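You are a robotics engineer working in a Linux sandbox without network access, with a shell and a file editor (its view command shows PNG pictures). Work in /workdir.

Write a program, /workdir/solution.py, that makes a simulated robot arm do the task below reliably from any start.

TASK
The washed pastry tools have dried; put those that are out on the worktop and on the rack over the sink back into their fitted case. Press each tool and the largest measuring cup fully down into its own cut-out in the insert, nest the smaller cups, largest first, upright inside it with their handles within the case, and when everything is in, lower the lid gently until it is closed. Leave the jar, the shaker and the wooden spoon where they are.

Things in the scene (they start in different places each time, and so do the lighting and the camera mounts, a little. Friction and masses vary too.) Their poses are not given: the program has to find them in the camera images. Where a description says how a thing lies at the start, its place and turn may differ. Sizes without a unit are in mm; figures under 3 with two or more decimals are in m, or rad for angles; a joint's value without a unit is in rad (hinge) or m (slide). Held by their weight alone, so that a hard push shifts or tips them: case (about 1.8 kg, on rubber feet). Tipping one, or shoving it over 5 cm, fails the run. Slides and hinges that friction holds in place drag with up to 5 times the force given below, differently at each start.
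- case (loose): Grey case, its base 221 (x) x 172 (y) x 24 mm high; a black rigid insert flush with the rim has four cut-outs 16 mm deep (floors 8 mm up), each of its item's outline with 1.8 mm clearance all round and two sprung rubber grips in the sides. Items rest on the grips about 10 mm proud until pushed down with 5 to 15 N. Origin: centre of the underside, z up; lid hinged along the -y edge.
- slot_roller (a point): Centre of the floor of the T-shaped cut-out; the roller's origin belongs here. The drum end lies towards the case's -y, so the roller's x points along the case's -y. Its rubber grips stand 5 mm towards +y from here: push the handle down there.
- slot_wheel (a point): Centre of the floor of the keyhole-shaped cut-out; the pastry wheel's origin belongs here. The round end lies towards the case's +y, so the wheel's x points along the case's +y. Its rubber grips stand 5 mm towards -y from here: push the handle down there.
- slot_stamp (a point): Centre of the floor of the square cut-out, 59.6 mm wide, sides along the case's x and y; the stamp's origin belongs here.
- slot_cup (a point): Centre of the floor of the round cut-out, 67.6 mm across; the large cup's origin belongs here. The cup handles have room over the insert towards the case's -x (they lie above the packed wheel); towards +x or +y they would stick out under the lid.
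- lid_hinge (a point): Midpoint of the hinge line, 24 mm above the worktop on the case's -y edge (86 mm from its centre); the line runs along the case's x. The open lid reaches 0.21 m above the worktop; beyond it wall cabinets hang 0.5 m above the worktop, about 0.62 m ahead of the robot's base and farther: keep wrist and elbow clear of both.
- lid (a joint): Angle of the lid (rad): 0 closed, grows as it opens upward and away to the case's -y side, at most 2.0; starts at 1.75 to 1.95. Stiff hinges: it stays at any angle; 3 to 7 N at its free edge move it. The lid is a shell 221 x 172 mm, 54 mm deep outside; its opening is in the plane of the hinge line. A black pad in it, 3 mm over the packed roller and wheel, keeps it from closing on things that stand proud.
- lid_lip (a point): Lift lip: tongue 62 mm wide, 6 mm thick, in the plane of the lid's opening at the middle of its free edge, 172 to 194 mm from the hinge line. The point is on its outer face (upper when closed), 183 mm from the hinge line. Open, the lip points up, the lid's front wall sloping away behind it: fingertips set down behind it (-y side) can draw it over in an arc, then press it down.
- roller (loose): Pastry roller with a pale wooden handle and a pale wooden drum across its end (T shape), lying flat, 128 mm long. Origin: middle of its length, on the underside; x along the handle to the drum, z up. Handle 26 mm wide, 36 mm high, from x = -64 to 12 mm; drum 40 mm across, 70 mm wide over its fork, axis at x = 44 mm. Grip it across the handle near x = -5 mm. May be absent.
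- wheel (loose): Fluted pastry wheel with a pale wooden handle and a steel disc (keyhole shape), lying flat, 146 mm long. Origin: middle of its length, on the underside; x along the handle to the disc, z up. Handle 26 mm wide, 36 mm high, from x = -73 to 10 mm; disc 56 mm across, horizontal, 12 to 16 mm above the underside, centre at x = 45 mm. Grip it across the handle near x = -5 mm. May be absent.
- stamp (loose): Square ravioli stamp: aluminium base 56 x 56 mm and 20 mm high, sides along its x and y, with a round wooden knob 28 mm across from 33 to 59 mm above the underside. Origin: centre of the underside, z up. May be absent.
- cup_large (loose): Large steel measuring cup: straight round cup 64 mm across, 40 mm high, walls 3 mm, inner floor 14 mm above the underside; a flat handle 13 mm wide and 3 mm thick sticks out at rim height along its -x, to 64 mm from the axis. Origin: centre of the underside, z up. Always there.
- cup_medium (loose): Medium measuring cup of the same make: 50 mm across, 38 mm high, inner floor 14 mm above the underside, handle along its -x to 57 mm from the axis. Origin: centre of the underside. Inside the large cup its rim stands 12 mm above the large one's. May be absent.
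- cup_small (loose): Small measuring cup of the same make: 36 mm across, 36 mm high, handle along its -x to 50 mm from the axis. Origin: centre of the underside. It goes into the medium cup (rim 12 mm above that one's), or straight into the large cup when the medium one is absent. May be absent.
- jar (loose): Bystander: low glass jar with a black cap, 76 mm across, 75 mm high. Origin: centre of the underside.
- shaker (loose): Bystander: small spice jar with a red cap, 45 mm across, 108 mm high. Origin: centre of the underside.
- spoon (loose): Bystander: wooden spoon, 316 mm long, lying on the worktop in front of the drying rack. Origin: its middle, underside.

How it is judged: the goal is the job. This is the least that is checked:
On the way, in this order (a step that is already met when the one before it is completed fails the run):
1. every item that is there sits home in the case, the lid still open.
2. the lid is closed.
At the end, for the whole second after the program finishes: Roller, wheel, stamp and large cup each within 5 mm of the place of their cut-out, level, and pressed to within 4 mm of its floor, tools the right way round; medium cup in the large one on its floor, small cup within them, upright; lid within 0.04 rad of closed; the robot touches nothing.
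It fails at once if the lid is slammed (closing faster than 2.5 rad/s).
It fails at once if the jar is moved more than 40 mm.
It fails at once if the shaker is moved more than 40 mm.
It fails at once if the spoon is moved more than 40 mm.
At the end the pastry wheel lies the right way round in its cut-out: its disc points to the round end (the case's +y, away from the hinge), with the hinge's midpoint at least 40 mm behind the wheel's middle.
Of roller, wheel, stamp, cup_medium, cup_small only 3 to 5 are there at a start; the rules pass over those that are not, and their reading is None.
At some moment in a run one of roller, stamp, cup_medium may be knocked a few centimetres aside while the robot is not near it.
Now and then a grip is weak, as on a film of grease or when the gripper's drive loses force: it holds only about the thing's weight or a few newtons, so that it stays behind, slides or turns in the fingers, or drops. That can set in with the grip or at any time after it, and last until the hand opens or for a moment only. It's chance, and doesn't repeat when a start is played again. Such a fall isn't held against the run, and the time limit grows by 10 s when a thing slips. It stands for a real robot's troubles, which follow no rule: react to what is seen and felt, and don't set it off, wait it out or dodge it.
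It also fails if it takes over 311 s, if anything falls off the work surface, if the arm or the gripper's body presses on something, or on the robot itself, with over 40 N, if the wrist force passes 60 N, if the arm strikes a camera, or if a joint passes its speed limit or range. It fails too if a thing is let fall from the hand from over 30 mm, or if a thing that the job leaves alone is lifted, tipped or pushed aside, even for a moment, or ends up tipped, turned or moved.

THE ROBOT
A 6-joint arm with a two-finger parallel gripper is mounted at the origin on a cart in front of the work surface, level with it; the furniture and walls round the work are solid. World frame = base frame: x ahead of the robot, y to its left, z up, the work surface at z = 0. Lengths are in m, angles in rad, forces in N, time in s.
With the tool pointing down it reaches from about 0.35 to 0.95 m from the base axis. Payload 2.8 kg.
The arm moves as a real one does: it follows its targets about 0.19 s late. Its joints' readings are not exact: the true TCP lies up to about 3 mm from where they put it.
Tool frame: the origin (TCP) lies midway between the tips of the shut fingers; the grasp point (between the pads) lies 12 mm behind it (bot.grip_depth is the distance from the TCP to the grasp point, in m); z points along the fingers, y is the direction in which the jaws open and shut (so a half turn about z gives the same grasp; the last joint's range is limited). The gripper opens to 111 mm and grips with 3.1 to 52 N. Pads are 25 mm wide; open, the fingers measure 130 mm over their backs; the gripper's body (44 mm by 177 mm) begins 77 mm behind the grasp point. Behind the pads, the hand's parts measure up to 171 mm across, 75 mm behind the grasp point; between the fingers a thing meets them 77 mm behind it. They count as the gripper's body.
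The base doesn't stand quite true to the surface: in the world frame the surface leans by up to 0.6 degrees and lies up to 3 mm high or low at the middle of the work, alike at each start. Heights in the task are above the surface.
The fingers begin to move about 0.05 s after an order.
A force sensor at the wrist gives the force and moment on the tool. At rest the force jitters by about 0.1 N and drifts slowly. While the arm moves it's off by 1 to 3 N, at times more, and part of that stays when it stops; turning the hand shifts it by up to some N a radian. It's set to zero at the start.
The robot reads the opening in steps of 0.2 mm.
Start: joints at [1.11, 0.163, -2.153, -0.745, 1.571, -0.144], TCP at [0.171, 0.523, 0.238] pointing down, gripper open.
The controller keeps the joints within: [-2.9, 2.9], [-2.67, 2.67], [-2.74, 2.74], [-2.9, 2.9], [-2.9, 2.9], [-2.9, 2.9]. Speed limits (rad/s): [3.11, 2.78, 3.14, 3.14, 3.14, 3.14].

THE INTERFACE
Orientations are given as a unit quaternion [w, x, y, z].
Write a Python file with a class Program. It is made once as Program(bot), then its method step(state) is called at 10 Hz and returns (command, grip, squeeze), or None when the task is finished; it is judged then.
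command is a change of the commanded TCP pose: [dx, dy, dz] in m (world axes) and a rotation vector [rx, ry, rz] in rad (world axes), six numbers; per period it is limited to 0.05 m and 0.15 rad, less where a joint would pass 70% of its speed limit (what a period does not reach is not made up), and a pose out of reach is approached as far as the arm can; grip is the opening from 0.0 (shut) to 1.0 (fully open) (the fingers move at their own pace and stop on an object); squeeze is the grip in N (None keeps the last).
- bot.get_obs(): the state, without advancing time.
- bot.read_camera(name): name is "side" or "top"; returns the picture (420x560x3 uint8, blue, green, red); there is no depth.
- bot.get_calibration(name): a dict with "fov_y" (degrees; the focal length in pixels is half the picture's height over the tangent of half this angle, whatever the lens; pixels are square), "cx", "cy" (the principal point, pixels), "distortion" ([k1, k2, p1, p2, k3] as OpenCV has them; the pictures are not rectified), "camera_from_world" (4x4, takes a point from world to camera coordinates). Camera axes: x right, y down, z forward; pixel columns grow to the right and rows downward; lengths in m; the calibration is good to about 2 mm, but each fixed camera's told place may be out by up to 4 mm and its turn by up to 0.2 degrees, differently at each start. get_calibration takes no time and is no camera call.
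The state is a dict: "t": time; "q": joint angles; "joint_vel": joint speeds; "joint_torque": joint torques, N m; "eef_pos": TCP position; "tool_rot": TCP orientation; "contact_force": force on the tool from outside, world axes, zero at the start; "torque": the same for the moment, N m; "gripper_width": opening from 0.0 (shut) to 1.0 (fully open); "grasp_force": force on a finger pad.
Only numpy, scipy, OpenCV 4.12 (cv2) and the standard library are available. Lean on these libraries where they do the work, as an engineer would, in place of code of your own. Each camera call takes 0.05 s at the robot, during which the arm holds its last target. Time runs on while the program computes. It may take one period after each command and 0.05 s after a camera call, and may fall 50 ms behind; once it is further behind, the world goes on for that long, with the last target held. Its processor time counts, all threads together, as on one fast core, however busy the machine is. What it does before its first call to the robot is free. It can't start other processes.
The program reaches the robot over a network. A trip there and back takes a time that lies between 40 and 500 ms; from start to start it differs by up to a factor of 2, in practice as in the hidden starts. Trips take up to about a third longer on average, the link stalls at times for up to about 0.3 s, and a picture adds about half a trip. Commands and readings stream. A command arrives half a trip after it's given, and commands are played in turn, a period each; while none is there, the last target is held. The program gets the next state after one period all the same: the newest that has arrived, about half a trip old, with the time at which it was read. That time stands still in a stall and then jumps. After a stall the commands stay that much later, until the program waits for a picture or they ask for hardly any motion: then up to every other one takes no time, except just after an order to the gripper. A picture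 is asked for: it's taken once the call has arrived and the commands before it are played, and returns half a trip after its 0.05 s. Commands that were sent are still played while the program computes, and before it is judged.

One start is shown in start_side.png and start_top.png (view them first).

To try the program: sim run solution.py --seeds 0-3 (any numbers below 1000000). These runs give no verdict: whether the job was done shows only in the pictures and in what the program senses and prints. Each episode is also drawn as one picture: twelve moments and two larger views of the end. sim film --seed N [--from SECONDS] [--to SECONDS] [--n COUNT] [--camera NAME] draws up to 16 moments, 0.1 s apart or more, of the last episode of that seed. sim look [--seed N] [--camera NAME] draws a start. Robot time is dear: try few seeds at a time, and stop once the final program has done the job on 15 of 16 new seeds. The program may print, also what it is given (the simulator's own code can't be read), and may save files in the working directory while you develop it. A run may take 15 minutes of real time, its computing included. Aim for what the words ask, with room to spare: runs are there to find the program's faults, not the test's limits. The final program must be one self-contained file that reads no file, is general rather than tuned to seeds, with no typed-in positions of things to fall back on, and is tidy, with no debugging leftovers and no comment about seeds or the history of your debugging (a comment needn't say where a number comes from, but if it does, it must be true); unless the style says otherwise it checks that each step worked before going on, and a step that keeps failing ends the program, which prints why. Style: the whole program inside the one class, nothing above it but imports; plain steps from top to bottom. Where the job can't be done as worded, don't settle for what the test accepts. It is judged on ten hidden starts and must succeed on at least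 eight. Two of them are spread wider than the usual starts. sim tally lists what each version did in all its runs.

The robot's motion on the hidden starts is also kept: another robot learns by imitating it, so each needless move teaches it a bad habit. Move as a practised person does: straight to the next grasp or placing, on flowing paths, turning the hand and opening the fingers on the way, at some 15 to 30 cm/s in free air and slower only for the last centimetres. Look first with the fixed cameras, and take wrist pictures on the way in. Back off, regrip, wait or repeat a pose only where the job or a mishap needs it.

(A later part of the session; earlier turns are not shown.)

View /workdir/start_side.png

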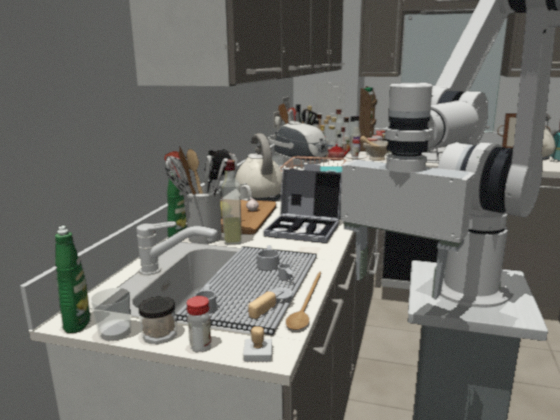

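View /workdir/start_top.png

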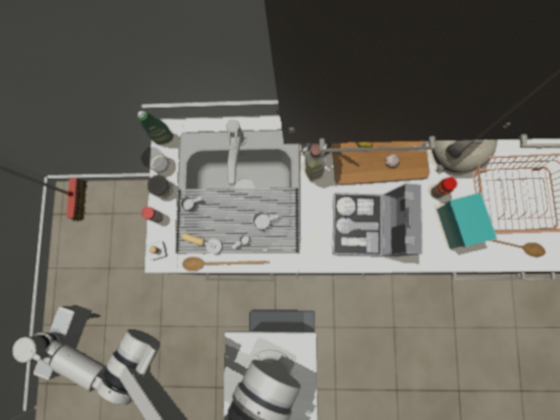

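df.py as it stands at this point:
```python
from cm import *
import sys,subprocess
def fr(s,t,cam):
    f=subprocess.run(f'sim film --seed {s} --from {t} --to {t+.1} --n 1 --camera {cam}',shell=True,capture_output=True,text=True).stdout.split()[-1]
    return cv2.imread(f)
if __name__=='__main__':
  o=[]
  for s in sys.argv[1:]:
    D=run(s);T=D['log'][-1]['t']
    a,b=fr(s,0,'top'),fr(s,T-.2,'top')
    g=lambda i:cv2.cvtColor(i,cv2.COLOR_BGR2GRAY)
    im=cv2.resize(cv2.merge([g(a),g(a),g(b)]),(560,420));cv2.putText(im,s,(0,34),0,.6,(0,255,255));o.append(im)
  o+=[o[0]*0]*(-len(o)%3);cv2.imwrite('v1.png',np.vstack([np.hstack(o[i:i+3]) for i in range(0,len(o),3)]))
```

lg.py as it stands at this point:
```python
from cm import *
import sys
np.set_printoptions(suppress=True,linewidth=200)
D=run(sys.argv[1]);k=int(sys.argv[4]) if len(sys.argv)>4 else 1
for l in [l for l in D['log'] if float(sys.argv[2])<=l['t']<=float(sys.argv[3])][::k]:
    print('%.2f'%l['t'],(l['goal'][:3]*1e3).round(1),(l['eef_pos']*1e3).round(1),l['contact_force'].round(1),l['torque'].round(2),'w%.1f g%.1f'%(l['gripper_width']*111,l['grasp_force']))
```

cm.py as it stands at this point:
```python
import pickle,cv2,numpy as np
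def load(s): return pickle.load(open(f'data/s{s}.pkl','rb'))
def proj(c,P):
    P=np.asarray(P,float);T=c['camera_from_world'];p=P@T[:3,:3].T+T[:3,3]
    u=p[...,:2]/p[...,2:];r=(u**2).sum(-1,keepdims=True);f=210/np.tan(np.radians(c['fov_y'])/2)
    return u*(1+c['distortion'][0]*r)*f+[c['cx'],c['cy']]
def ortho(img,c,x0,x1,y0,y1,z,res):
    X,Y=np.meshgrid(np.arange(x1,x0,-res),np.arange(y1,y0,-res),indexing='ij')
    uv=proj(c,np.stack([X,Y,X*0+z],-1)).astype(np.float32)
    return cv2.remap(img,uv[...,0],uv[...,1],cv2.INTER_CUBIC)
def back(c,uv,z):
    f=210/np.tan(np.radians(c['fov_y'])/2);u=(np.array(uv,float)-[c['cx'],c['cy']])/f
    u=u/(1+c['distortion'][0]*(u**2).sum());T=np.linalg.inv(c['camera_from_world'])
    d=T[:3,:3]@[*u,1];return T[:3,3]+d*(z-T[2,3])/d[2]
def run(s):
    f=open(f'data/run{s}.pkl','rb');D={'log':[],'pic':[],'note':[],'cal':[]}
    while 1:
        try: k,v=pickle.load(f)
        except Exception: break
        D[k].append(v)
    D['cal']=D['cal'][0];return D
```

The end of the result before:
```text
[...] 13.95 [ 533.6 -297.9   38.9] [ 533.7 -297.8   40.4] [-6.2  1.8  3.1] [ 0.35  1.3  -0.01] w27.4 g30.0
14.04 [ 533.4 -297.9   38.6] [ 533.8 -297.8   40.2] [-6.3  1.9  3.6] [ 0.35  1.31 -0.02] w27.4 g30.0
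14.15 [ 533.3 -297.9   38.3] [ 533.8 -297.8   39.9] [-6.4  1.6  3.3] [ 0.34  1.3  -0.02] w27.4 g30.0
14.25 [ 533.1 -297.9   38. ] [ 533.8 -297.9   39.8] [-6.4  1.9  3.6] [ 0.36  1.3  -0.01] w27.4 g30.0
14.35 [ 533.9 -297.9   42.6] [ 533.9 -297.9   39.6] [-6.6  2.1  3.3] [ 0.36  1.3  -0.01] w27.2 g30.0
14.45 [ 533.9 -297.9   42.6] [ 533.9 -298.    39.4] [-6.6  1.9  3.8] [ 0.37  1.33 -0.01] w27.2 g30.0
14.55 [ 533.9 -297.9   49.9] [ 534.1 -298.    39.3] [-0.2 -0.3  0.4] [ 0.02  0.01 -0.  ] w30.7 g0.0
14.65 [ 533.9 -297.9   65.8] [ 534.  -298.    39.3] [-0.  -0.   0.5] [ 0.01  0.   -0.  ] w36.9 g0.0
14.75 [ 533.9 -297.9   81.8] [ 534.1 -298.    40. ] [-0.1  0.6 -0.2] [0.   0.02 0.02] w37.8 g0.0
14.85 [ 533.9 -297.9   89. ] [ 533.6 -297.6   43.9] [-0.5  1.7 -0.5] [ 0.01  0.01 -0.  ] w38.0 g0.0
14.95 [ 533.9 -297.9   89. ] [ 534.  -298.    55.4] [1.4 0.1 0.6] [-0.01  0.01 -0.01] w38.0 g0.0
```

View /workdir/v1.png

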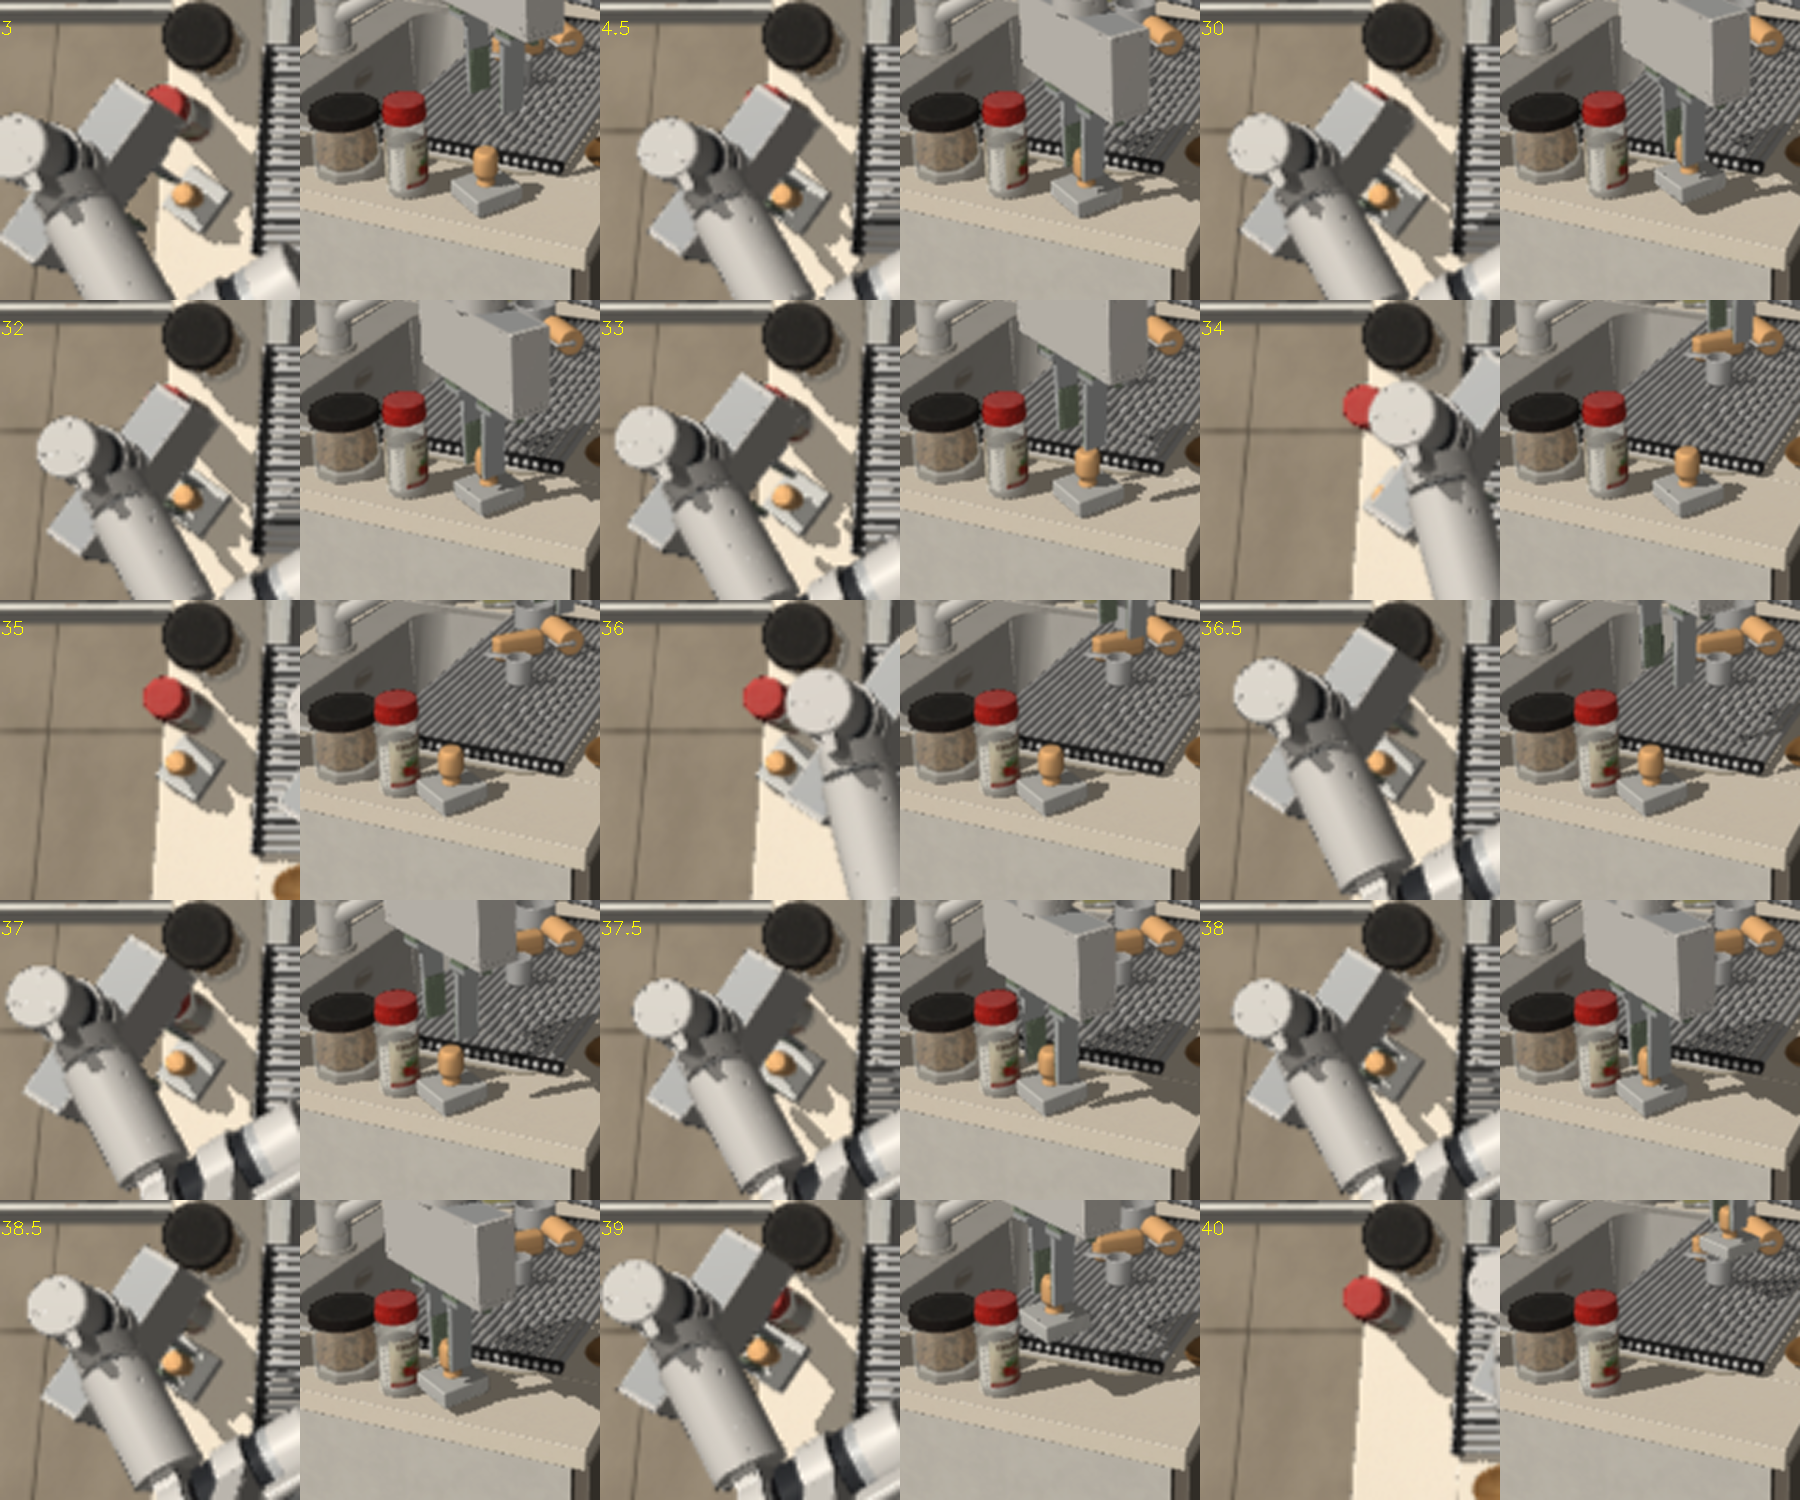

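```bash
cd /workdir && python3 - <<'E'
from df import *
import glob,re
from scipy.spatial.transform import Rotation as R
np.set_printoptions(suppress=True,precision=1,linewidth=200)
for f in sorted(glob.glob('data/run*.pkl')):
    s=f[8:-4];D=run(s);cur=None
    for n in D['note']:
        if n[1] in('stamp','roller','wheel','cup_large','cup_medium','cup_small'):cur=n[1]
        if cur=='stamp' and n[1] in('held','caught'):print('   ',n[1:])
        if cur=='stamp' and n[1]=='seat':
            L=[l for l in D['log'] if n[0]-4<l['t']<n[0]];l=L[-1];c=D['pic'][-1]['case']
            y=R.from_quat(l['tool_rot'],scalar_first=True).as_euler('ZYX')[0]-c[3]
            F=R.from_euler('z',-c[3]).apply([l['contact_force'] for l in L])
            print(s,'relyaw %.2f'%(y%np.pi),n[2:5],F.min(0),F.max(0))
o=[];D=run(11)
for t in [11,12.2,14.3,16,21,47.2]:
    r=[]
    for cam in ('top','side'):
        a=fr(11,t,cam);k=a.shape[0]/420
        m=proj(D['cal'][cam],[.53,-.298,0.04])*k;w=50
        r.append(cv2.resize(cv2.getRectSubPix(a,(int(w*k),int(w*k)),tuple(m)),(300,300),interpolation=cv2.INTER_CUBIC))
    im=np.hstack(r);cv2.putText(im,str(t),(0,34),0,.6,(0,255,255));o.append(im)
cv2.imwrite('v1.png',np.vstack([np.hstack(o[i:i+3]) for i in range(0,len(o),3)]))
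E
```

View /workdir/v1.png

```text
    ('held', array([ -2.1,   0.9, -34.8]), np.float64(-1.1795427423600944))
0 relyaw 1.18 (array([ 0.4, -0. , -0.1,  0.6, -0.8]), array([-7. ,  1.8, 19.8,  0.6,  1.7,  0. ])) [-7.1 -1.3 -2.1] [ 0.8  0.9 18.2]
    ('held', array([ -1.6,   0.4, -34.8]), np.float64(-1.1697706107058896))
    ('caught', np.float64(10.3), array([ 1090.3, -1302.2]), array([ 0.6, -0.9, -0.1]))
1 relyaw 1.17 (np.True_, array([ 0.8, -0.8, -0.2]), array([-6.6,  8.6, 21.5])) [-3.9 -0.6 -2. ] [ 0.6  8.5 17.3]
    ('held', array([ -2.3,   2.9, -36.1]), np.float64(-1.5568384845576215))
    ('held', array([ -0.4,   0.7, -35.8]), np.float64(-1.5706782776624533))
    ('caught', array([0., 0., 0., 0.]), np.float64(3.6), array([ 31.1, -16. ,   0. ]), array([-2.3,  2.2,  8.3]))
10 relyaw 1.55 (True, np.True_, array([-1.2,  0.2, -0.2])) [-3.5 -1.2 -2.5] [ 8.9  5.7 20.6]
    ('held', array([ -2.7,  -1.1, -36.2]), np.float64(-0.004767093249655963))
11 relyaw 1.58 (True, False, array([ 3.3, -0. , -2.6])) [-6.7 -0.8 -1.7] [7.3 0.4 4.5]
    ('held', array([ -0.7,   0.4, -35.9]), np.float64(-0.0022307514999917455))
11 relyaw 1.57 (True, np.True_, array([ 0.6,  0.4, -0.3])) [-0.6 -1.3 -1.9] [ 9.8  6.3 16.8]
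    ('held', array([ -2.9,  -0.8, -36.3]), np.float64(0.009378662865315968))
12 relyaw 1.56 (True, np.False_, array([ 0.4, -1.8,  2.9])) [-6.9 -5.6 -2.2] [ 0.9  0.2 19.8]
    ('held', array([ -1.2,  -0.5, -36. ]), np.float64(7.927291934506364e-05))
12 relyaw 1.57 (True, np.True_, array([ 0.3,  0.3, -0. ])) [-2.5 -1.3 -1.8] [ 8.2  7.6 18.8]
    ('held', array([ -2.3,   0.4, -36. ]), np.float64(0.007197828722708133))
13 relyaw 1.56 (True, np.True_, array([ 0.9,  0. , -0.1])) [-5.3 -1.9 -1.9] [ 0.6  1.6 18. ]
    ('held', array([ -2.8,   2.1, -36.5]), np.float64(-1.582729423754792))
    ('caught', array([0., 0., 0., 0.]), np.float64(0.9), array([ 23.9, -21.7,   0. ]), array([-2.3,  1.6,  6.9]))
    ('caught', array([-5.1, -0.9, -0. , 28.1]), np.float64(3.5), array([-28.9,  14.5,   0. ]), array([-0.6, -0.6,  8.7]))
14 relyaw 1.58 (True, np.True_, array([-1.9, -0.1, -0.3])) [-6.1 -2.8 -1.9] [ 0.1  2.9 17.9]
    ('held', array([ -1.6,   1.5, -34.7]), np.float64(-1.1875143024332235))
    ('caught', np.float64(12.7), array([25.1,  1.3]), array([-1.1,  0.2,  5.3]))
2 relyaw 1.19 (np.True_, array([-1.4,  0.7,  0.1]), array([ 4.6,  9.6, 20.6])) [-4.6 -1.2 -2.9] [ 7.3  9.3 14.4]
    ('held', array([ -3. ,  -0.1, -36.3]), np.float64(0.016175876565652225))
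    ('caught', array([0., 0., 0., 0.]), np.float64(3.0), array([ -3. , -27.5,   0. ]), array([-1.7,  0.8,  8.8]))
20 relyaw 1.55 (True, np.True_, array([-1.8,  0.7,  0. ])) [-2.7 -0.6 -1.9] [ 1.7  6.2 17.4]
    ('held', array([ -4. ,   2.4, -36.4]), np.float64(-1.554661857456934))
25 relyaw 1.56 (True, np.True_, array([ 0.7,  0.1, -0.2])) [-4.5 -1.7 -1.7] [ 1.3  3.1 20.2]
    ('held', array([ -3.6,   0.6, -34.8]), np.float64(0.008023609472598947))
    ('caught', np.float64(12.6), array([22.8, -3.8]), array([-1.8,  1. ,  6.2]))
    ('caught', np.float64(12.8), array([-26.6, -18. ]), array([0.5, 1.2, 6.4]))
    ('caught', np.float64(12.5), array([ 2.6, 10.4]), array([-6.7, -5.4,  2.6]))
3 relyaw 1.57 (np.True_, array([ 0.1,  1.5, -0.1]), array([-3.3,  7.8, 21.2])) [-12.1  -7.8  -2.9] [-0.9  5.7 16.3]
    ('held', array([ -0.6,   0.2, -34.7]), np.float64(-0.38796734218689455))
    ('caught', np.float64(11.9), array([ 3.4, 24.4]), array([-0.3, -0.4,  1.8]))
    ('caught', np.float64(7.9), array([24.7, -8.3]), array([-7.6,  2.7, 10.6]))
    ('caught', np.float64(7.0), array([ 24. , -16.1]), array([-7.4,  2.1,  8.7]))
    ('caught', np.float64(6.9), array([28.7, -0.7]), array([-8.9,  5.2,  9.3]))
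4 relyaw 1.96 (np.True_, array([-2.6, -0.3, -0.2]), array([ 6.4, -3.6, 19.6])) [-9.6 -2.2  0.3] [10.1  3.6 13.8]
    ('held', array([  0.5,  -0.4, -35.3]), np.float64(1.5739062797764882))
    ('caught', array([0., 0., 0., 0.]), np.float64(3.7), array([  3.5, -28.3,   0. ]), array([-2.4,  7.5, 14.2]))
6 relyaw 1.58 (True, np.True_, array([ 0.5,  2.4, -0.2])) [-2.8 -4.8 -2.3] [ 9.5  0.2 17.7]
    ('held', array([  1. ,  -0.7, -35.4]), np.float64(1.5630406879947283))
    ('caught', array([0., 0., 0., 0.]), np.float64(3.4), array([ 2.8, -4.6,  0. ]), array([-1.5,  3.1,  9.4]))
7 relyaw 1.62 (True, np.True_, array([0.7, 1.4, 0. ])) [-11.7  -3.6  -1.9] [ 2.6  1.8 17.3]
    ('held', array([ -0.5,   0.2, -35.3]), np.float64(0.023620812904591837))
    ('caught', array([0., 0., 0., 0.]), np.float64(3.4), array([-39., -29.,   0.]), array([-0.4,  1.7,  5.6]))
9 relyaw 1.56 (True, np.True_, array([ 0.4,  2. , -0.1])) [-1.7 -4.6 -3. ] [ 9.3  0.3 16.2]
```

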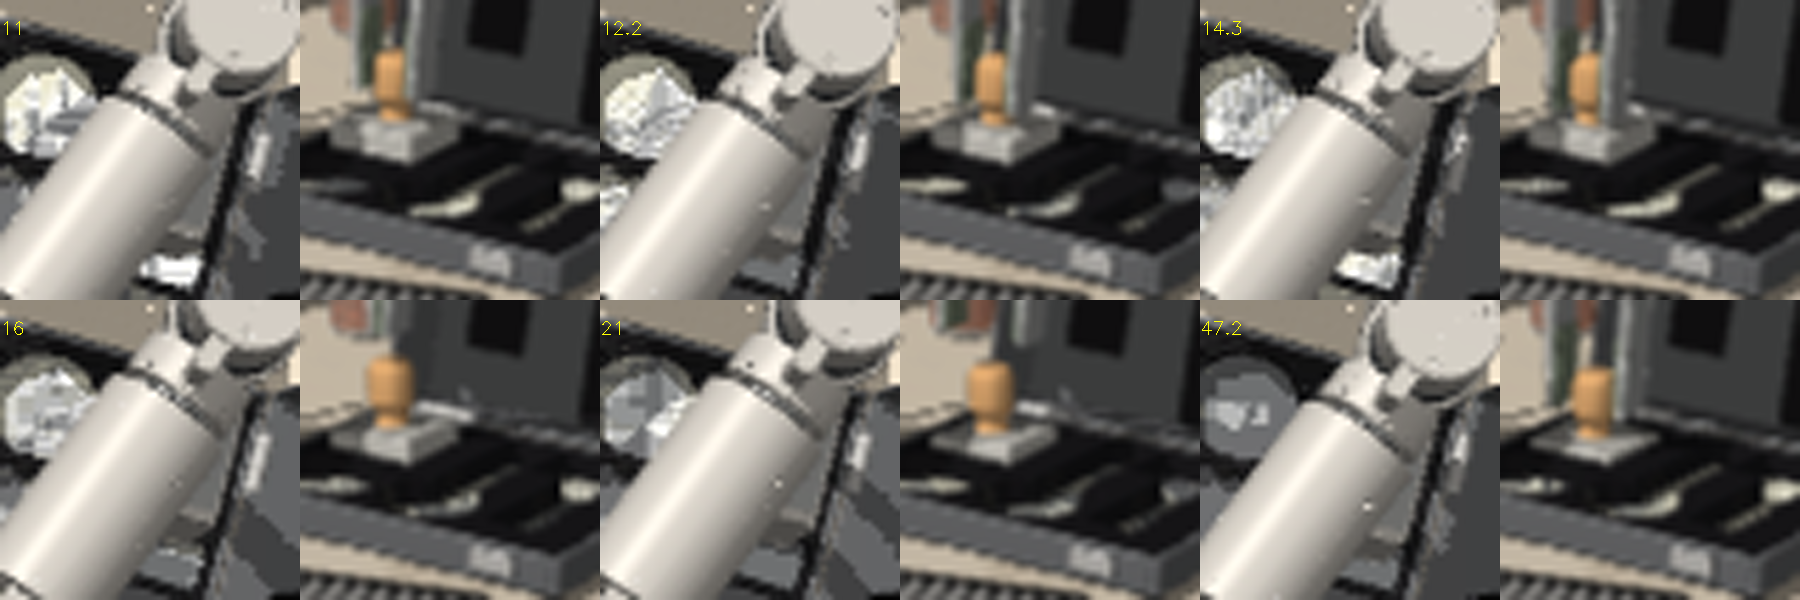

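```bash
cd /workdir && python3 lg.py 11 17.6 20.5 1; echo; python3 - <<'E'
from cm import *
np.set_printoptions(suppress=True,precision=3,linewidth=200)
for s in (12,20,23):
  print(s)
  for n in run(s)['note']:
    if n[1] not in('case','width','lid'):print(' ',*n)
E
```

```bash
cd /workdir && cat tg.py tv.py ta.py; cat tf.py | head -50
```

```text
17.65 [ 533.9 -297.9   73.8] [ 534.3 -297.3   76.7] [ 0.5 -0.2 -0.1] [ 0.    0.02 -0.02] w0.4 g0.0
17.74 [ 533.9 -297.9   73.2] [ 534.3 -297.3   76.1] [ 0.5 -0.4  0.2] [0.02 0.01 0.  ] w0.4 g0.0
17.85 [ 533.9 -297.9   72.6] [ 534.2 -297.4   75.5] [-0.  -0.2  0.2] [-0.    0.01 -0.02] w0.4 g0.0
17.95 [ 533.9 -297.9   72. ] [ 534.2 -297.3   74.8] [ 0.  -0.1  0.3] [-0.    0.01  0.  ] w0.4 g0.0
18.05 [ 533.9 -297.9   71.4] [ 534.3 -297.4   74.3] [ 0.1 -0.3  0.2] [-0.01  0.01 -0.01] w0.4 g0.0
18.14 [ 533.9 -297.9   70.8] [ 534.3 -297.4   73.7] [ 0.  -0.4  0.3] [0.   0.01 0.02] w0.4 g0.0
18.25 [ 533.9 -297.9   70.2] [ 534.2 -297.3   73. ] [ 0.3  0.1 -0.3] [ 0.   -0.   -0.01] w0.4 g0.0
18.34 [ 533.9 -297.9   69.6] [ 534.3 -297.3   72.5] [ 0.2 -0.6  0.1] [ 0.01 -0.01 -0.01] w0.4 g0.0
18.45 [ 533.9 -297.9   69. ] [ 534.3 -297.3   71.9] [-0.3 -0.3 -0.6] [0.01 0.01 0.  ] w0.4 g0.0
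18.55 [ 533.9 -297.9   68.4] [ 534.3 -297.4   71.4] [ 0.6 -0.3  1.6] [ 0.02 -0.09  0.01] w0.4 g0.8
18.65 [ 533.9 -297.9   67.8] [ 534.5 -297.5   71. ] [1.1 0.  3.4] [ 0.   -0.19 -0.02] w0.4 g1.7
18.75 [ 533.9 -297.9   67.2] [ 534.7 -297.6   70.7] [ 1.5 -0.1  5.8] [ 0.   -0.27 -0.  ] w0.4 g2.8
18.85 [ 533.9 -297.9   66.9] [ 534.8 -297.7   70.3] [2.3 0.  7.8] [ 0.01 -0.4  -0.01] w0.4 g3.7
18.94 [ 533.9 -297.9   66.6] [ 534.9 -297.9   70. ] [1.9 0.  9.7] [ 0.03 -0.36 -0.01] w0.4 g4.7
19.05 [ 534.  -297.9   66.3] [ 535.1 -297.9   69.6] [ 2.9 -0.1  9.6] [-0.03 -0.55 -0.  ] w0.4 g4.9
19.15 [ 534.  -297.9   66. ] [ 535.1 -298.    69.2] [ 2.3  0.7 11.3] [ 0.07 -0.41 -0.  ] w0.4 g5.5
19.24 [ 534.  -297.9   65.7] [ 535.2 -298.    69. ] [ 1.1  1.5 14.3] [ 0.37 -0.17  0.  ] w0.4 g6.9
19.35 [ 534.  -297.9   65.4] [ 535.4 -298.1   68.9] [ 0.2  3.1 16.5] [ 0.65  0.02 -0.02] w0.4 g8.0
19.45 [ 534.  -297.8   65.1] [ 535.5 -298.1   68.8] [-0.1  3.9 16.9] [ 0.83  0.05 -0.01] w0.4 g8.2
19.55 [ 534.  -297.7   64.8] [ 535.5 -298.1   68.6] [-0.8  4.1 17.1] [ 0.87  0.2  -0.01] w0.4 g8.2
19.65 [ 533.9 -297.6   64.6] [ 535.2 -298.    67.9] [-2.8  4.8 14.2] [1.06 0.76 0.  ] w0.4 g6.7
19.75 [ 533.9 -297.6   68.3] [ 535.  -297.8   67.3] [-8.7  7.5 21.6] [ 1.6   1.96 -0.02] w0.4 g10.3
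19.85 [ 533.9 -297.7   78.6] [ 535.  -297.8   67.2] [-10.7   8.3  24.9] [ 1.78  2.34 -0.02] w0.4 g11.8
19.95 [ 533.9 -297.9   89. ] [ 535.1 -297.9   67.2] [-11.4   9.1  24. ] [ 1.93  2.5  -0.03] w0.4 g11.2
20.05 [ 533.9 -297.9   89. ] [ 535.  -297.9   67.3] [-10.4   8.1  19.9] [ 1.77  2.22 -0.03] w0.4 g9.4
20.15 [ 533.9 -297.9   89. ] [ 533.7 -296.9   68.8] [ 0.7 -0.1 -0.7] [ 0.   -0.    0.02] w0.4 g0.0
20.25 [ 533.9 -297.9   89. ] [ 533.  -296.5   77. ] [-0.1  0.7  1.7] [ 0.01 -0.    0.  ] w3.8 g0.0
20.35 [ 533.9 -297.9   89. ] [ 534.2 -297.3   86.8] [ 0.  -0.4  1.6] [-0.01  0.01 -0.01] w14.8 g0.0
20.45 [ 533.9 -297.9   89. ] [ 534.2 -297.3   89.8] [ 0.2 -0.5  0.3] [ 0.   -0.01 -0.02] w27.0 g0.0

12
  0.25 stamp [ 0.446  0.389 -0.002  0.581] [0.446 0.389 0.032 0.581 0.   ]
  2.6583 still 0.99994534 0.99983466
  4.4917 held [ -2.908  -0.753 -36.262] 0.009378662865315968
  13.125 seat True False [ 0.359 -1.754  2.85 ] [-3.674 -1.242 19.73 ]
  18.0333 proud 0.0065541797310405825
  29.5333 FAILED
  32.1917 stamp [ 0.444  0.391 -0.002  0.571] [0.444 0.391 0.032 0.571 0.   ]
  33.625 still 1.0000238 1.0002601
  35.4333 held [ -1.242  -0.473 -35.985] 7.927291934506364e-05
  44.1583 seat True True [ 0.27   0.273 -0.017] [ 0.179  8.57  20.523]
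  44.6417 MOVED roller [0.072 0.01  0.    0.117]
  44.6417 roller [0.563 0.244 0.015 5.276] [0.56  0.248 0.035 2.135 0.   ]
  47.4917 still 0.98754317 0.98723185
  49.5 held [ -5.097   1.207 -21.584] 3.1415926535897922
  57.9833 seat True True [ 1.392 -0.245 -0.417] [-4.973  6.652 25.182]
  58.4667 wheel [0.463 0.092 0.014 3.572] [0.468 0.094 0.034 0.431 0.   ]
  62.05 held [ -7.285   0.221 -21.97 ] 3.141592653589793
  70.6 seat True True [ 0.853 -0.313 -0.095] [-9.722  8.031 23.046]
  71.25 cups {'cup_medium': 8.1, 'cup_small': 7.9, 'cup_large': 7.5}
  71.25 cup_large [0.509 0.029 0.014 1.408] [ 0.509  0.029  0.036 -1.483  0.   ]
  74.9 held [  0.663   0.074 -23.702] 2.891592653589793
  78.2333 slide [2.5]
  82.7417 seat True True [1.513 0.091 0.057] [-7.875  2.649 21.288]
  83.25 cups {'cup_medium': 8.2, 'cup_small': 7.9}
  83.25 cup_medium [0.624 0.257 0.015 2.908] [0.624 0.257 0.043 0.017 0.   ]
  87.1833 still -2.9514805792185514
  88.625 held [ -0.372  -0.521 -29.049] 2.891592653589793
  96.425 seat True True [-0.053  0.415 -0.192] [0.039 0.755 2.906]
  96.9 cups {'cup_small': 7.5}
  96.9 cup_small [ 0.581  0.074  0.015 -1.442] [ 0.581  0.074  0.042 -1.692  0.   ]
  100.2917 held [  0.26   -0.227 -28.451] 0.25
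  104.7917 caught [0. 0. 0. 0.] 5.0 [ 62.216 -21.389   0.   ] [-0.478  0.509  2.416]
  108.9917 seat True True [-2.885  3.301 -0.154] [-0.931  0.447  5.672]
  117.9917 lid down 1.2237172891164938e-05 [-9.596  6.012 18.206  1.013  2.131 -0.029]
20
  0.3 stamp [ 0.413  0.396 -0.002  0.77 ] [0.413 0.396 0.032 0.77  0.   ]
  2.5333 still 1.0006489 1.0003661
  4.4917 held [ -2.964  -0.099 -36.348] 0.016175876565652225
  11.65 caught [0. 0. 0. 0.] 3.0 [ -2.965 -27.518   0.   ] [-1.693  0.793  8.84 ]
  16.5583 seat True True [-1.828  0.697  0.02 ] [-2.159  7.67  21.853]
  17.1 cups {'cup_medium': -0.1, 'cup_small': -1.0, 'cup_large': -3.2}
  17.1 cup_large [ 0.513 -0.005  0.014 -2.542] [ 0.513 -0.005  0.036  0.6    0.   ]
  21.1667 held [ -0.675  -0.099 -23.803] -3.141592653589793
  22.4667 FAILED
  24.8 cups {'cup_large': 3.1, 'cup_small': -0.7, 'cup_medium': -1.9}
  24.8 cup_large [0.511 0.    0.014 2.408] [ 0.511  0.     0.036 -0.733  0.   ]
  28.4583 held [ -0.7    -1.33  -24.079] 3.141592653589793
  32.7167 slide [2.75]
  37.4917 seat True True [ 0.698  0.186 -0.14 ] [-13.448   2.038  22.317]
  38.175 cups {'cup_small': -1.2, 'cup_medium': -2.2}
  38.175 cup_medium [ 0.579 -0.007  0.014  0.458] [ 0.579 -0.007  0.042 -2.683  0.   ]
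  40.1417 still 0.5693472626912808
  42.2083 FAILED
  45.85 cups {'cup_medium': 0.8, 'cup_small': -0.9}
  45.85 cup_medium [ 0.517  0.099  0.014 -1.642] [ 0.517  0.099  0.042 -1.642  0.   ]
  47.5083 still -0.03505234610461283
  48.975 held [  0.577  -0.83  -29.578] 0.0
  53.275 caught [0. 0. 0. 0.] 1.7 [ 35.65  -18.597   0.   ] [-3.596 -0.184  7.377]
  55.4667 caught [-3.2    2.575 -0.     0.   ] 4.8 [19.361 18.14   0.   ] [-5.108 -0.283 12.313]
  59.275 seat True True [-6.292 -0.373  0.026] [-1.043  1.209  6.184]
  59.8083 cups {'cup_small': -0.1}
  59.8083 cup_small [ 0.563  0.164  0.015 -2.142] [ 0.563  0.164  0.042 -2.392  0.   ]
  64.1083 held [  1.274  -0.491 -28.833] 0.25
  69.4 caught [0. 0. 0. 0.] 5.4 [ -9.356 -25.213   0.   ] [1.267 0.191 5.018]
  71.5 caught [-1.113  4.402 -0.     0.   ] 2.3 [-8.64  -8.599  0.   ] [ 1.893 -1.927  7.501]
  76.2 seat True True [ 5.164  2.955 -0.19 ] [-0.766  1.382  7.824]
  84.9 lid down -0.0001382320361957741 [-10.304   5.141  14.73    1.019   2.009  -0.024]
23
  0.2833 roller [0.536 0.174 0.014 2.263] [ 0.539  0.171  0.034 -0.878  0.   ]
  3.4583 still 1.0 1.0
  5.3333 held [ -4.877  -2.487 -22.32 ] 3.141592653589793
  14.25 seat True True [ 0.711 -0.11  -0.538] [-6.614 11.179 24.235]
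  14.775 wheel [0.55  0.001 0.014 6.065] [ 0.545  0.002  0.034 -0.218  0.   ]
  18.6083 held [  5.462  -0.273 -21.374] 6.283185307179587
  26.4583 seat True True [ 0.599 -0.534  0.138] [-11.654   6.421  22.322]
  27.0083 cups {'cup_large': 2.9, 'cup_medium': 1.6, 'cup_small': -3.6}
  27.0083 cup_large [ 0.611  0.254  0.015 -2.692] [0.611 0.254 0.037 0.45  0.   ]
  32.075 held [ -0.325  -0.287 -23.258] -3.141592653589793
  33.275 FAILED
  35.7917 cups {'cup_large': 2.3, 'cup_medium': -3.2, 'cup_small': -3.3}
  35.7917 cup_large [ 0.613  0.254  0.015 -2.992] [0.613 0.254 0.037 0.15  0.   ]
  39.2667 held [ -1.105  -0.52  -24.211] -3.141592653589793
  44.6833 slide [2.]
  49.5667 seat True True [ 0.913 -0.989 -0.416] [-8.643  6.438 22.764]
  50.1667 cups {'cup_medium': 0.4, 'cup_small': -3.6}
  50.1667 MOVED cup_medium [-0.036 -0.057 -0.    -0.4  ]
  50.1667 cup_medium [ 0.579 -0.014  0.014 -1.592] [ 0.579 -0.014  0.042 -1.592  0.   ]
  52.6 still 0.8056097684920598
  54.2667 FAILED
  57.8833 cups {'cup_medium': -0.9, 'cup_small': -4.2}
  57.8833 cup_medium [ 0.604 -0.009  0.015  1.608] [ 0.604 -0.009  0.043 -1.533  0.   ]
  60.0583 still 0.02510507269040474
  61.6333 held [ -0.185  -2.122 -31.007] 3.141592653589793
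  66.5333 seat True False [ 1.25  -0.99  18.931] [ 3.434 -2.527  8.122]
  73.2333 FAILED
  75.75 cups {'cup_medium': -1.2, 'cup_small': -3.9}
  75.75 MOVED cup_medium [ 0.009 -0.021  0.    -2.4  ]
  75.75 cup_medium [ 0.614 -0.029  0.015 -0.792] [ 0.614 -0.029  0.043 -0.792  0.   ]
  77.2167 still 1.8192782267811367
  78.5833 held [ -0.362  -0.88  -29.842] 0.0
  84.4833 seat True True [0.464 0.179 0.785] [0.802 0.349 3.867]
  85.0417 cups {'cup_small': -3.6}
  94.0083 lid down -0.00013704703830055842 [-12.448   8.668  18.31    1.772   2.499   0.014]
```

```text
from ta import *
from tc2 import train
from multiprocessing import Pool
LAB=pickle.load(open('data/cups2.pkl','rb'))[1]
def feats(p,V,n,q): return np.r_[p.cup_cues(V[0],n,q[None])[0],p.cup_cues(V[1],n,q[None])[0],p.CUPS[n][0]*30]
def rows(p,V,lab,s,tag,tl={}):
    out=[];lab={n:p.fit_cup(V,n,q)[0] for n,q in lab.items()}
    for n,q in lab.items(): out.append((s,1,n,q,feats(p,V,n,q),tag,0))
    tile=p.grid(np.arange(15)/300,np.arange(15)/300,[0],[0])-[.0233,.0233,0,0];T=[tile+[x,y,p.support([x,y]),0] for x,y in p.grid(np.arange(.45,.675,.05),np.arange(-.075,.35,.05))];Q=np.vstack(T)
    for n in p.CUPS:
        sc=np.concatenate([p.cup_score(V,n,t) for t in T])
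        for _ in range(8):
            b=Q[sc.argmax()];sc[np.linalg.norm(Q-b,axis=1)<.02]=-99;q=p.fit_cup(V,n,b)[0]
            if n not in lab or np.linalg.norm((q-lab[n])[:2])>.009: out.append((s,0,n,q,feats(p,V,n,q),tag,min([np.linalg.norm((q-l)[:2]) for l in lab.values()]+[1])>.04))
    return out
def job(a):
    k,s=a
    if k=='s':
        p,V=setup(P,s);tools(p,V);return rows(p,V,LAB[s],s,'start')
    p,F,D=replay(s);out=[];N=D['note'];got=[]
    for n in N:
        if n[1] in p.CUPS: last=n
        if n[1]=='seat' and N.index(n)>min([i for i,m in enumerate(N) if m[1] in p.CUPS]+[999]): got.append((n[0],last[1],last[2]))
    for V,st,a in F:
        if st['eef_pos'][1]<-.15 and st['grasp_force']<1 and any(abs(n[0]-st['t'])<.2 and n[1]=='cups' for n in N):
            p.camera=p.corrected(a['corr']);lab={n:q for t,n,q in got if t>st['t']}
            if s in LAB: lab={n:q for n,q in LAB[s].items() if n not in a['packed']}|lab
            if any(n[1]=='MOVED' and n[2] in lab and n[0]>st['t']+1 for n in N): continue
            out+=rows(p,V,lab,s,'run')
    return out
if __name__=='__main__':
    with Pool(4) as pl: R_=sum(pl.map(job,[('s',s) for s in range(32)]+[('r',int(s)) for s in sys.argv[1:]]),[])
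    X=np.array([r[4] for r in R_]);y=np.array([r[1] for r in R_]);sd=np.array([r[0] for r in R_]);far=np.array([r[6] for r in R_],bool);run_=np.array([r[5]=='run' for r in R_])
    v=np.zeros(len(y))
    for f in range(8):
        w,_=train(X[sd%8!=f],y[sd%8!=f],.2);v[sd%8==f]=X[sd%8==f]@w[:-1]+w[-1]
    w=train(X,y,.2)[0];print(w.round(1).tolist())
    for nm,k,sg in(('pos',y>0,1),('posrun',(y>0)&run_,1),('far start',far&~run_,-1),('far run',far&run_,-1)):
        print(nm,k.sum(),[(R_[i][0],R_[i][2][4],round(float(v[i]),1),round(float(X[i]@w[:-1]+w[-1]),1),R_[i][3][:2].round(2).tolist()) for i in sorted(np.nonzero(k)[0],key=lambda i:sg*v[i])[:7]])
    print(X[y>0].mean(0));print([r[4] for r in R_ if r[0]==20 and r[1] and r[2]=='cup_small'])
import os;os.environ['OPENBLAS_NUM_THREADS']='1'
from cm import *
import time,sys
np.set_printoptions(suppress=True,precision=2,linewidth=200)
def mk(files=('head.py','vision.py')):
    ns={};exec(compile(''.join(open(f).read() for f in files),'all','exec'),ns);return ns['Program']
class B:
    def __init__(s,d): s.d=d
    def get_calibration(s,n): return s.d['cal'][n]
    def get_obs(s): return s.d['st']
def setup(P,s):
    d=load(s);p=P(B(d));p.dbg=[];V=[p.prepare(n,d['img'][n][0]) for n in p.CAMERAS];p.sight_hand(V,d['st']);p.calibrate();p.case=p.find_case(V);p.tie(V,lambda q,c:p.case_edges(q,c,p.SLOTS),p.case);p.calibrate();return p,V
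def tools(p,V):
    f=p.find_tools(V,['roller','wheel','stamp'])
    for n,q in f.items(): p.tie(V,lambda q,c:p.item_edges(n,q,c),q)
    p.calibrate();return {n:p.fit_tool(V,n,q)[0] for n,q in f.items()}
def crop(p,v,pose,pts,sz=51,k=4,dz=.02,gain=1.):
    c=p.camera[v.name];m=p.project(c,pose[:3]+[0,0,dz]).round()
    im=cv2.resize(cv2.getRectSubPix(v.colour,(sz,sz),tuple(m)),None,fx=k,fy=k,interpolation=cv2.INTER_CUBIC);im=((im-im.mean())*gain+im.mean()).clip(0,255).astype(np.uint8)
    for q in (p.project(c,p.to_world(pose,pts))-m+sz/2)*k: cv2.circle(im,tuple(q.astype(int)),0,(0,0,255),-1)
    return im
def sheet(o,n,f='v.png'):
    o=o+[o[0]*0]*(-len(o)%n);cv2.imwrite(f,np.vstack([np.hstack(o[i:i+n]) for i in range(0,len(o),n)]))
if __name__=='__main__':
    P=mk();o=[]
    for s in range(32):
        p,V=setup(P,s);t=time.time();c=p.find_case(V);c2=p.fit_case(V,c,p.SLOTS)[0];t1=time.time();f=tools(p,V)
        print(s,'%.2f %.2f'%(t1-t,time.time()-t1),(c2-c)*1e3,*p.dbg,p.last_errors[2].ravel().round(1))
        for n,q in f.items():
            o.append(np.hstack([crop(p,v,q,p.model_edges(p.models[n],q,v.name)[0],53,3) for v in V]));cv2.putText(o[-1],str(s),(0,12),0,.5,(255,0,0))
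    sheet(o[:48],6);sheet(o[48:],6,'v1.png')
from tv import *
from scipy.optimize import least_squares
from scipy.spatial.transform import Rotation
P=mk(('head.py','task.py','vision.py'))
def replay(s):
    D=run(s);p=P(B(D));pics=D['pic'];F=[]
    for a,b in zip(pics,pics[1:]):
        if a['name']=='top' and b['name']=='side':
            F.append(([p.prepare('top',a['img']),p.prepare('side',b['img'])],b['st'],a))
            for v,x in zip(F[-1][0],(a,b)): v.colour=x['img'].astype(np.float32);v.state=x['st']
    return p,F,D
def truth(p,D):
    N=[n for n in D['note'] if n[1]=='TRUE']
    f=lambda x:np.concatenate([(p.to_local(np.r_[x[:2],0,x[2]],[n[3]])[0][:2]-n[2])*w for n,w in zip(N,([1,1],[.1,.5],[1,0]))])*1e3
    o=least_squares(f,[.5,-.3,0]);return np.r_[o.x[:2],p.worktop(o.x),o.x[2]],o.fun
def hand(p,st):
    turn=Rotation.from_quat(st["tool_rot"],scalar_first=True).as_matrix()
    pose=np.r_[st["eef_pos"]-0.2*(turn[:,2]+[0,0,1]),np.arctan2(turn[1,0],turn[0,0])]
    link=p.to_world([0,0,0,st["q"][0]-pose[3]],p.grid([-260,-25],[-36,36],[202,270]));return pose,p.hand+[p.solid(None,link)]
if __name__=='__main__':
  o=[]
  for s in 'p0 p1 p2 p3 p6'.split():
    p,F,D=replay(s);T,r=truth(p,D);print(s,T*1e3,r)
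    for i in (0,1):
        print(' case',np.array([p.pixel_shift(V[i],p.case_edges(T,V[i].name,p.SLOTS),T,4) for V,_,_ in F[:3]]).ravel())
        for V,st,_ in F[3:]:
            v=V[i];pose,parts=hand(p,v.state);E=p.model_edges(parts,pose,v.name);sh=p.pixel_shift(v,E,pose,4)
            print('   hand',sh,[p.pixel_shift(v,[e[k] for e in E],pose,3) for k in (E[0][:,2]<.2,E[0][:,2]>.2)])
            if i==0:
                p.camera['top'].centre+=sh;o.append(crop(p,v,pose,E[0],79,5,.2));p.camera['top'].centre-=sh
  sheet(o,5)
from ta import *
o=[]
for s in sys.argv[1:]:
    p,F,D=replay(s);N=D['note']
    # residuals of each sighting against the final calibration
    p.correction=F[-1][2]['corr'];p.camera=p.corrected(p.correction);p.sightings={n:[np.zeros(5)] for n in p.CAMERAS}
    for V,st,_ in F[:9]:
        if st['grasp_force']>1 or st['t']<1: p.sight_hand(V,st)
    for n in p.CAMERAS:
        r=np.array(p.sightings[n][1:]);print(s,n,(r[:,3:]-p.project(p.camera[n],r[:,:3])).round(1).tolist())
    for i,n in enumerate(N):
        if n[1] in p.GRIPS: name=n[1]
        if n[1]=='held': held=np.r_[n[2]*[.001,0,.001],n[3]]
        if n[1]=='case':
            k=np.argmin([abs(f[1]['t']-n[0]) for f in F]);V,st,_=F[k];p.camera=p.corrected(F[k+1][2]['corr']);p.state=st;h=p.hand_pose()[:4]
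            q=np.r_[p.to_world(h,[held[:3]])[0],h[3]+held[3]];w=st['gripper_width']*55.5
            parts=hand(p,st)[1]+[p.solid(None,p.ring(30,245),p.ring(30,296))]+[p.solid(None,p.grid([-14,14],[g*(w-1),g*(w+11)],[-1,95])) for g in(1,-1)]
            def E(pose,cam):
                e=p.item_edges(name,pose,cam);k=~p.hidden(parts,p.to_local(h,p.to_world(pose,e[0])),p.to_local(h,[p.camera[cam].eye])[0]);return [x[k] for x in e]
            VV=[v for v in V if len(E(q,v.name)[0])>25]
            r,sc=p.fit_edges(VV,E,q,(.001,.001*(len(VV)>1),0,.02*(name=='stamp')))
            seat=[m for m in N[i:] if m[1]=='seat'][0]
            print('   ',name,[len(E(q,v.name)[0]) for v in V],'pred',((q-r)*1e3)[[0,1,3]],'actual',seat[3][:2],seat[2])
            o.append(np.hstack([crop(p,v,r,E(q,v.name)[0],45,5) for v in V]))
sheet(o[:28],4)
```

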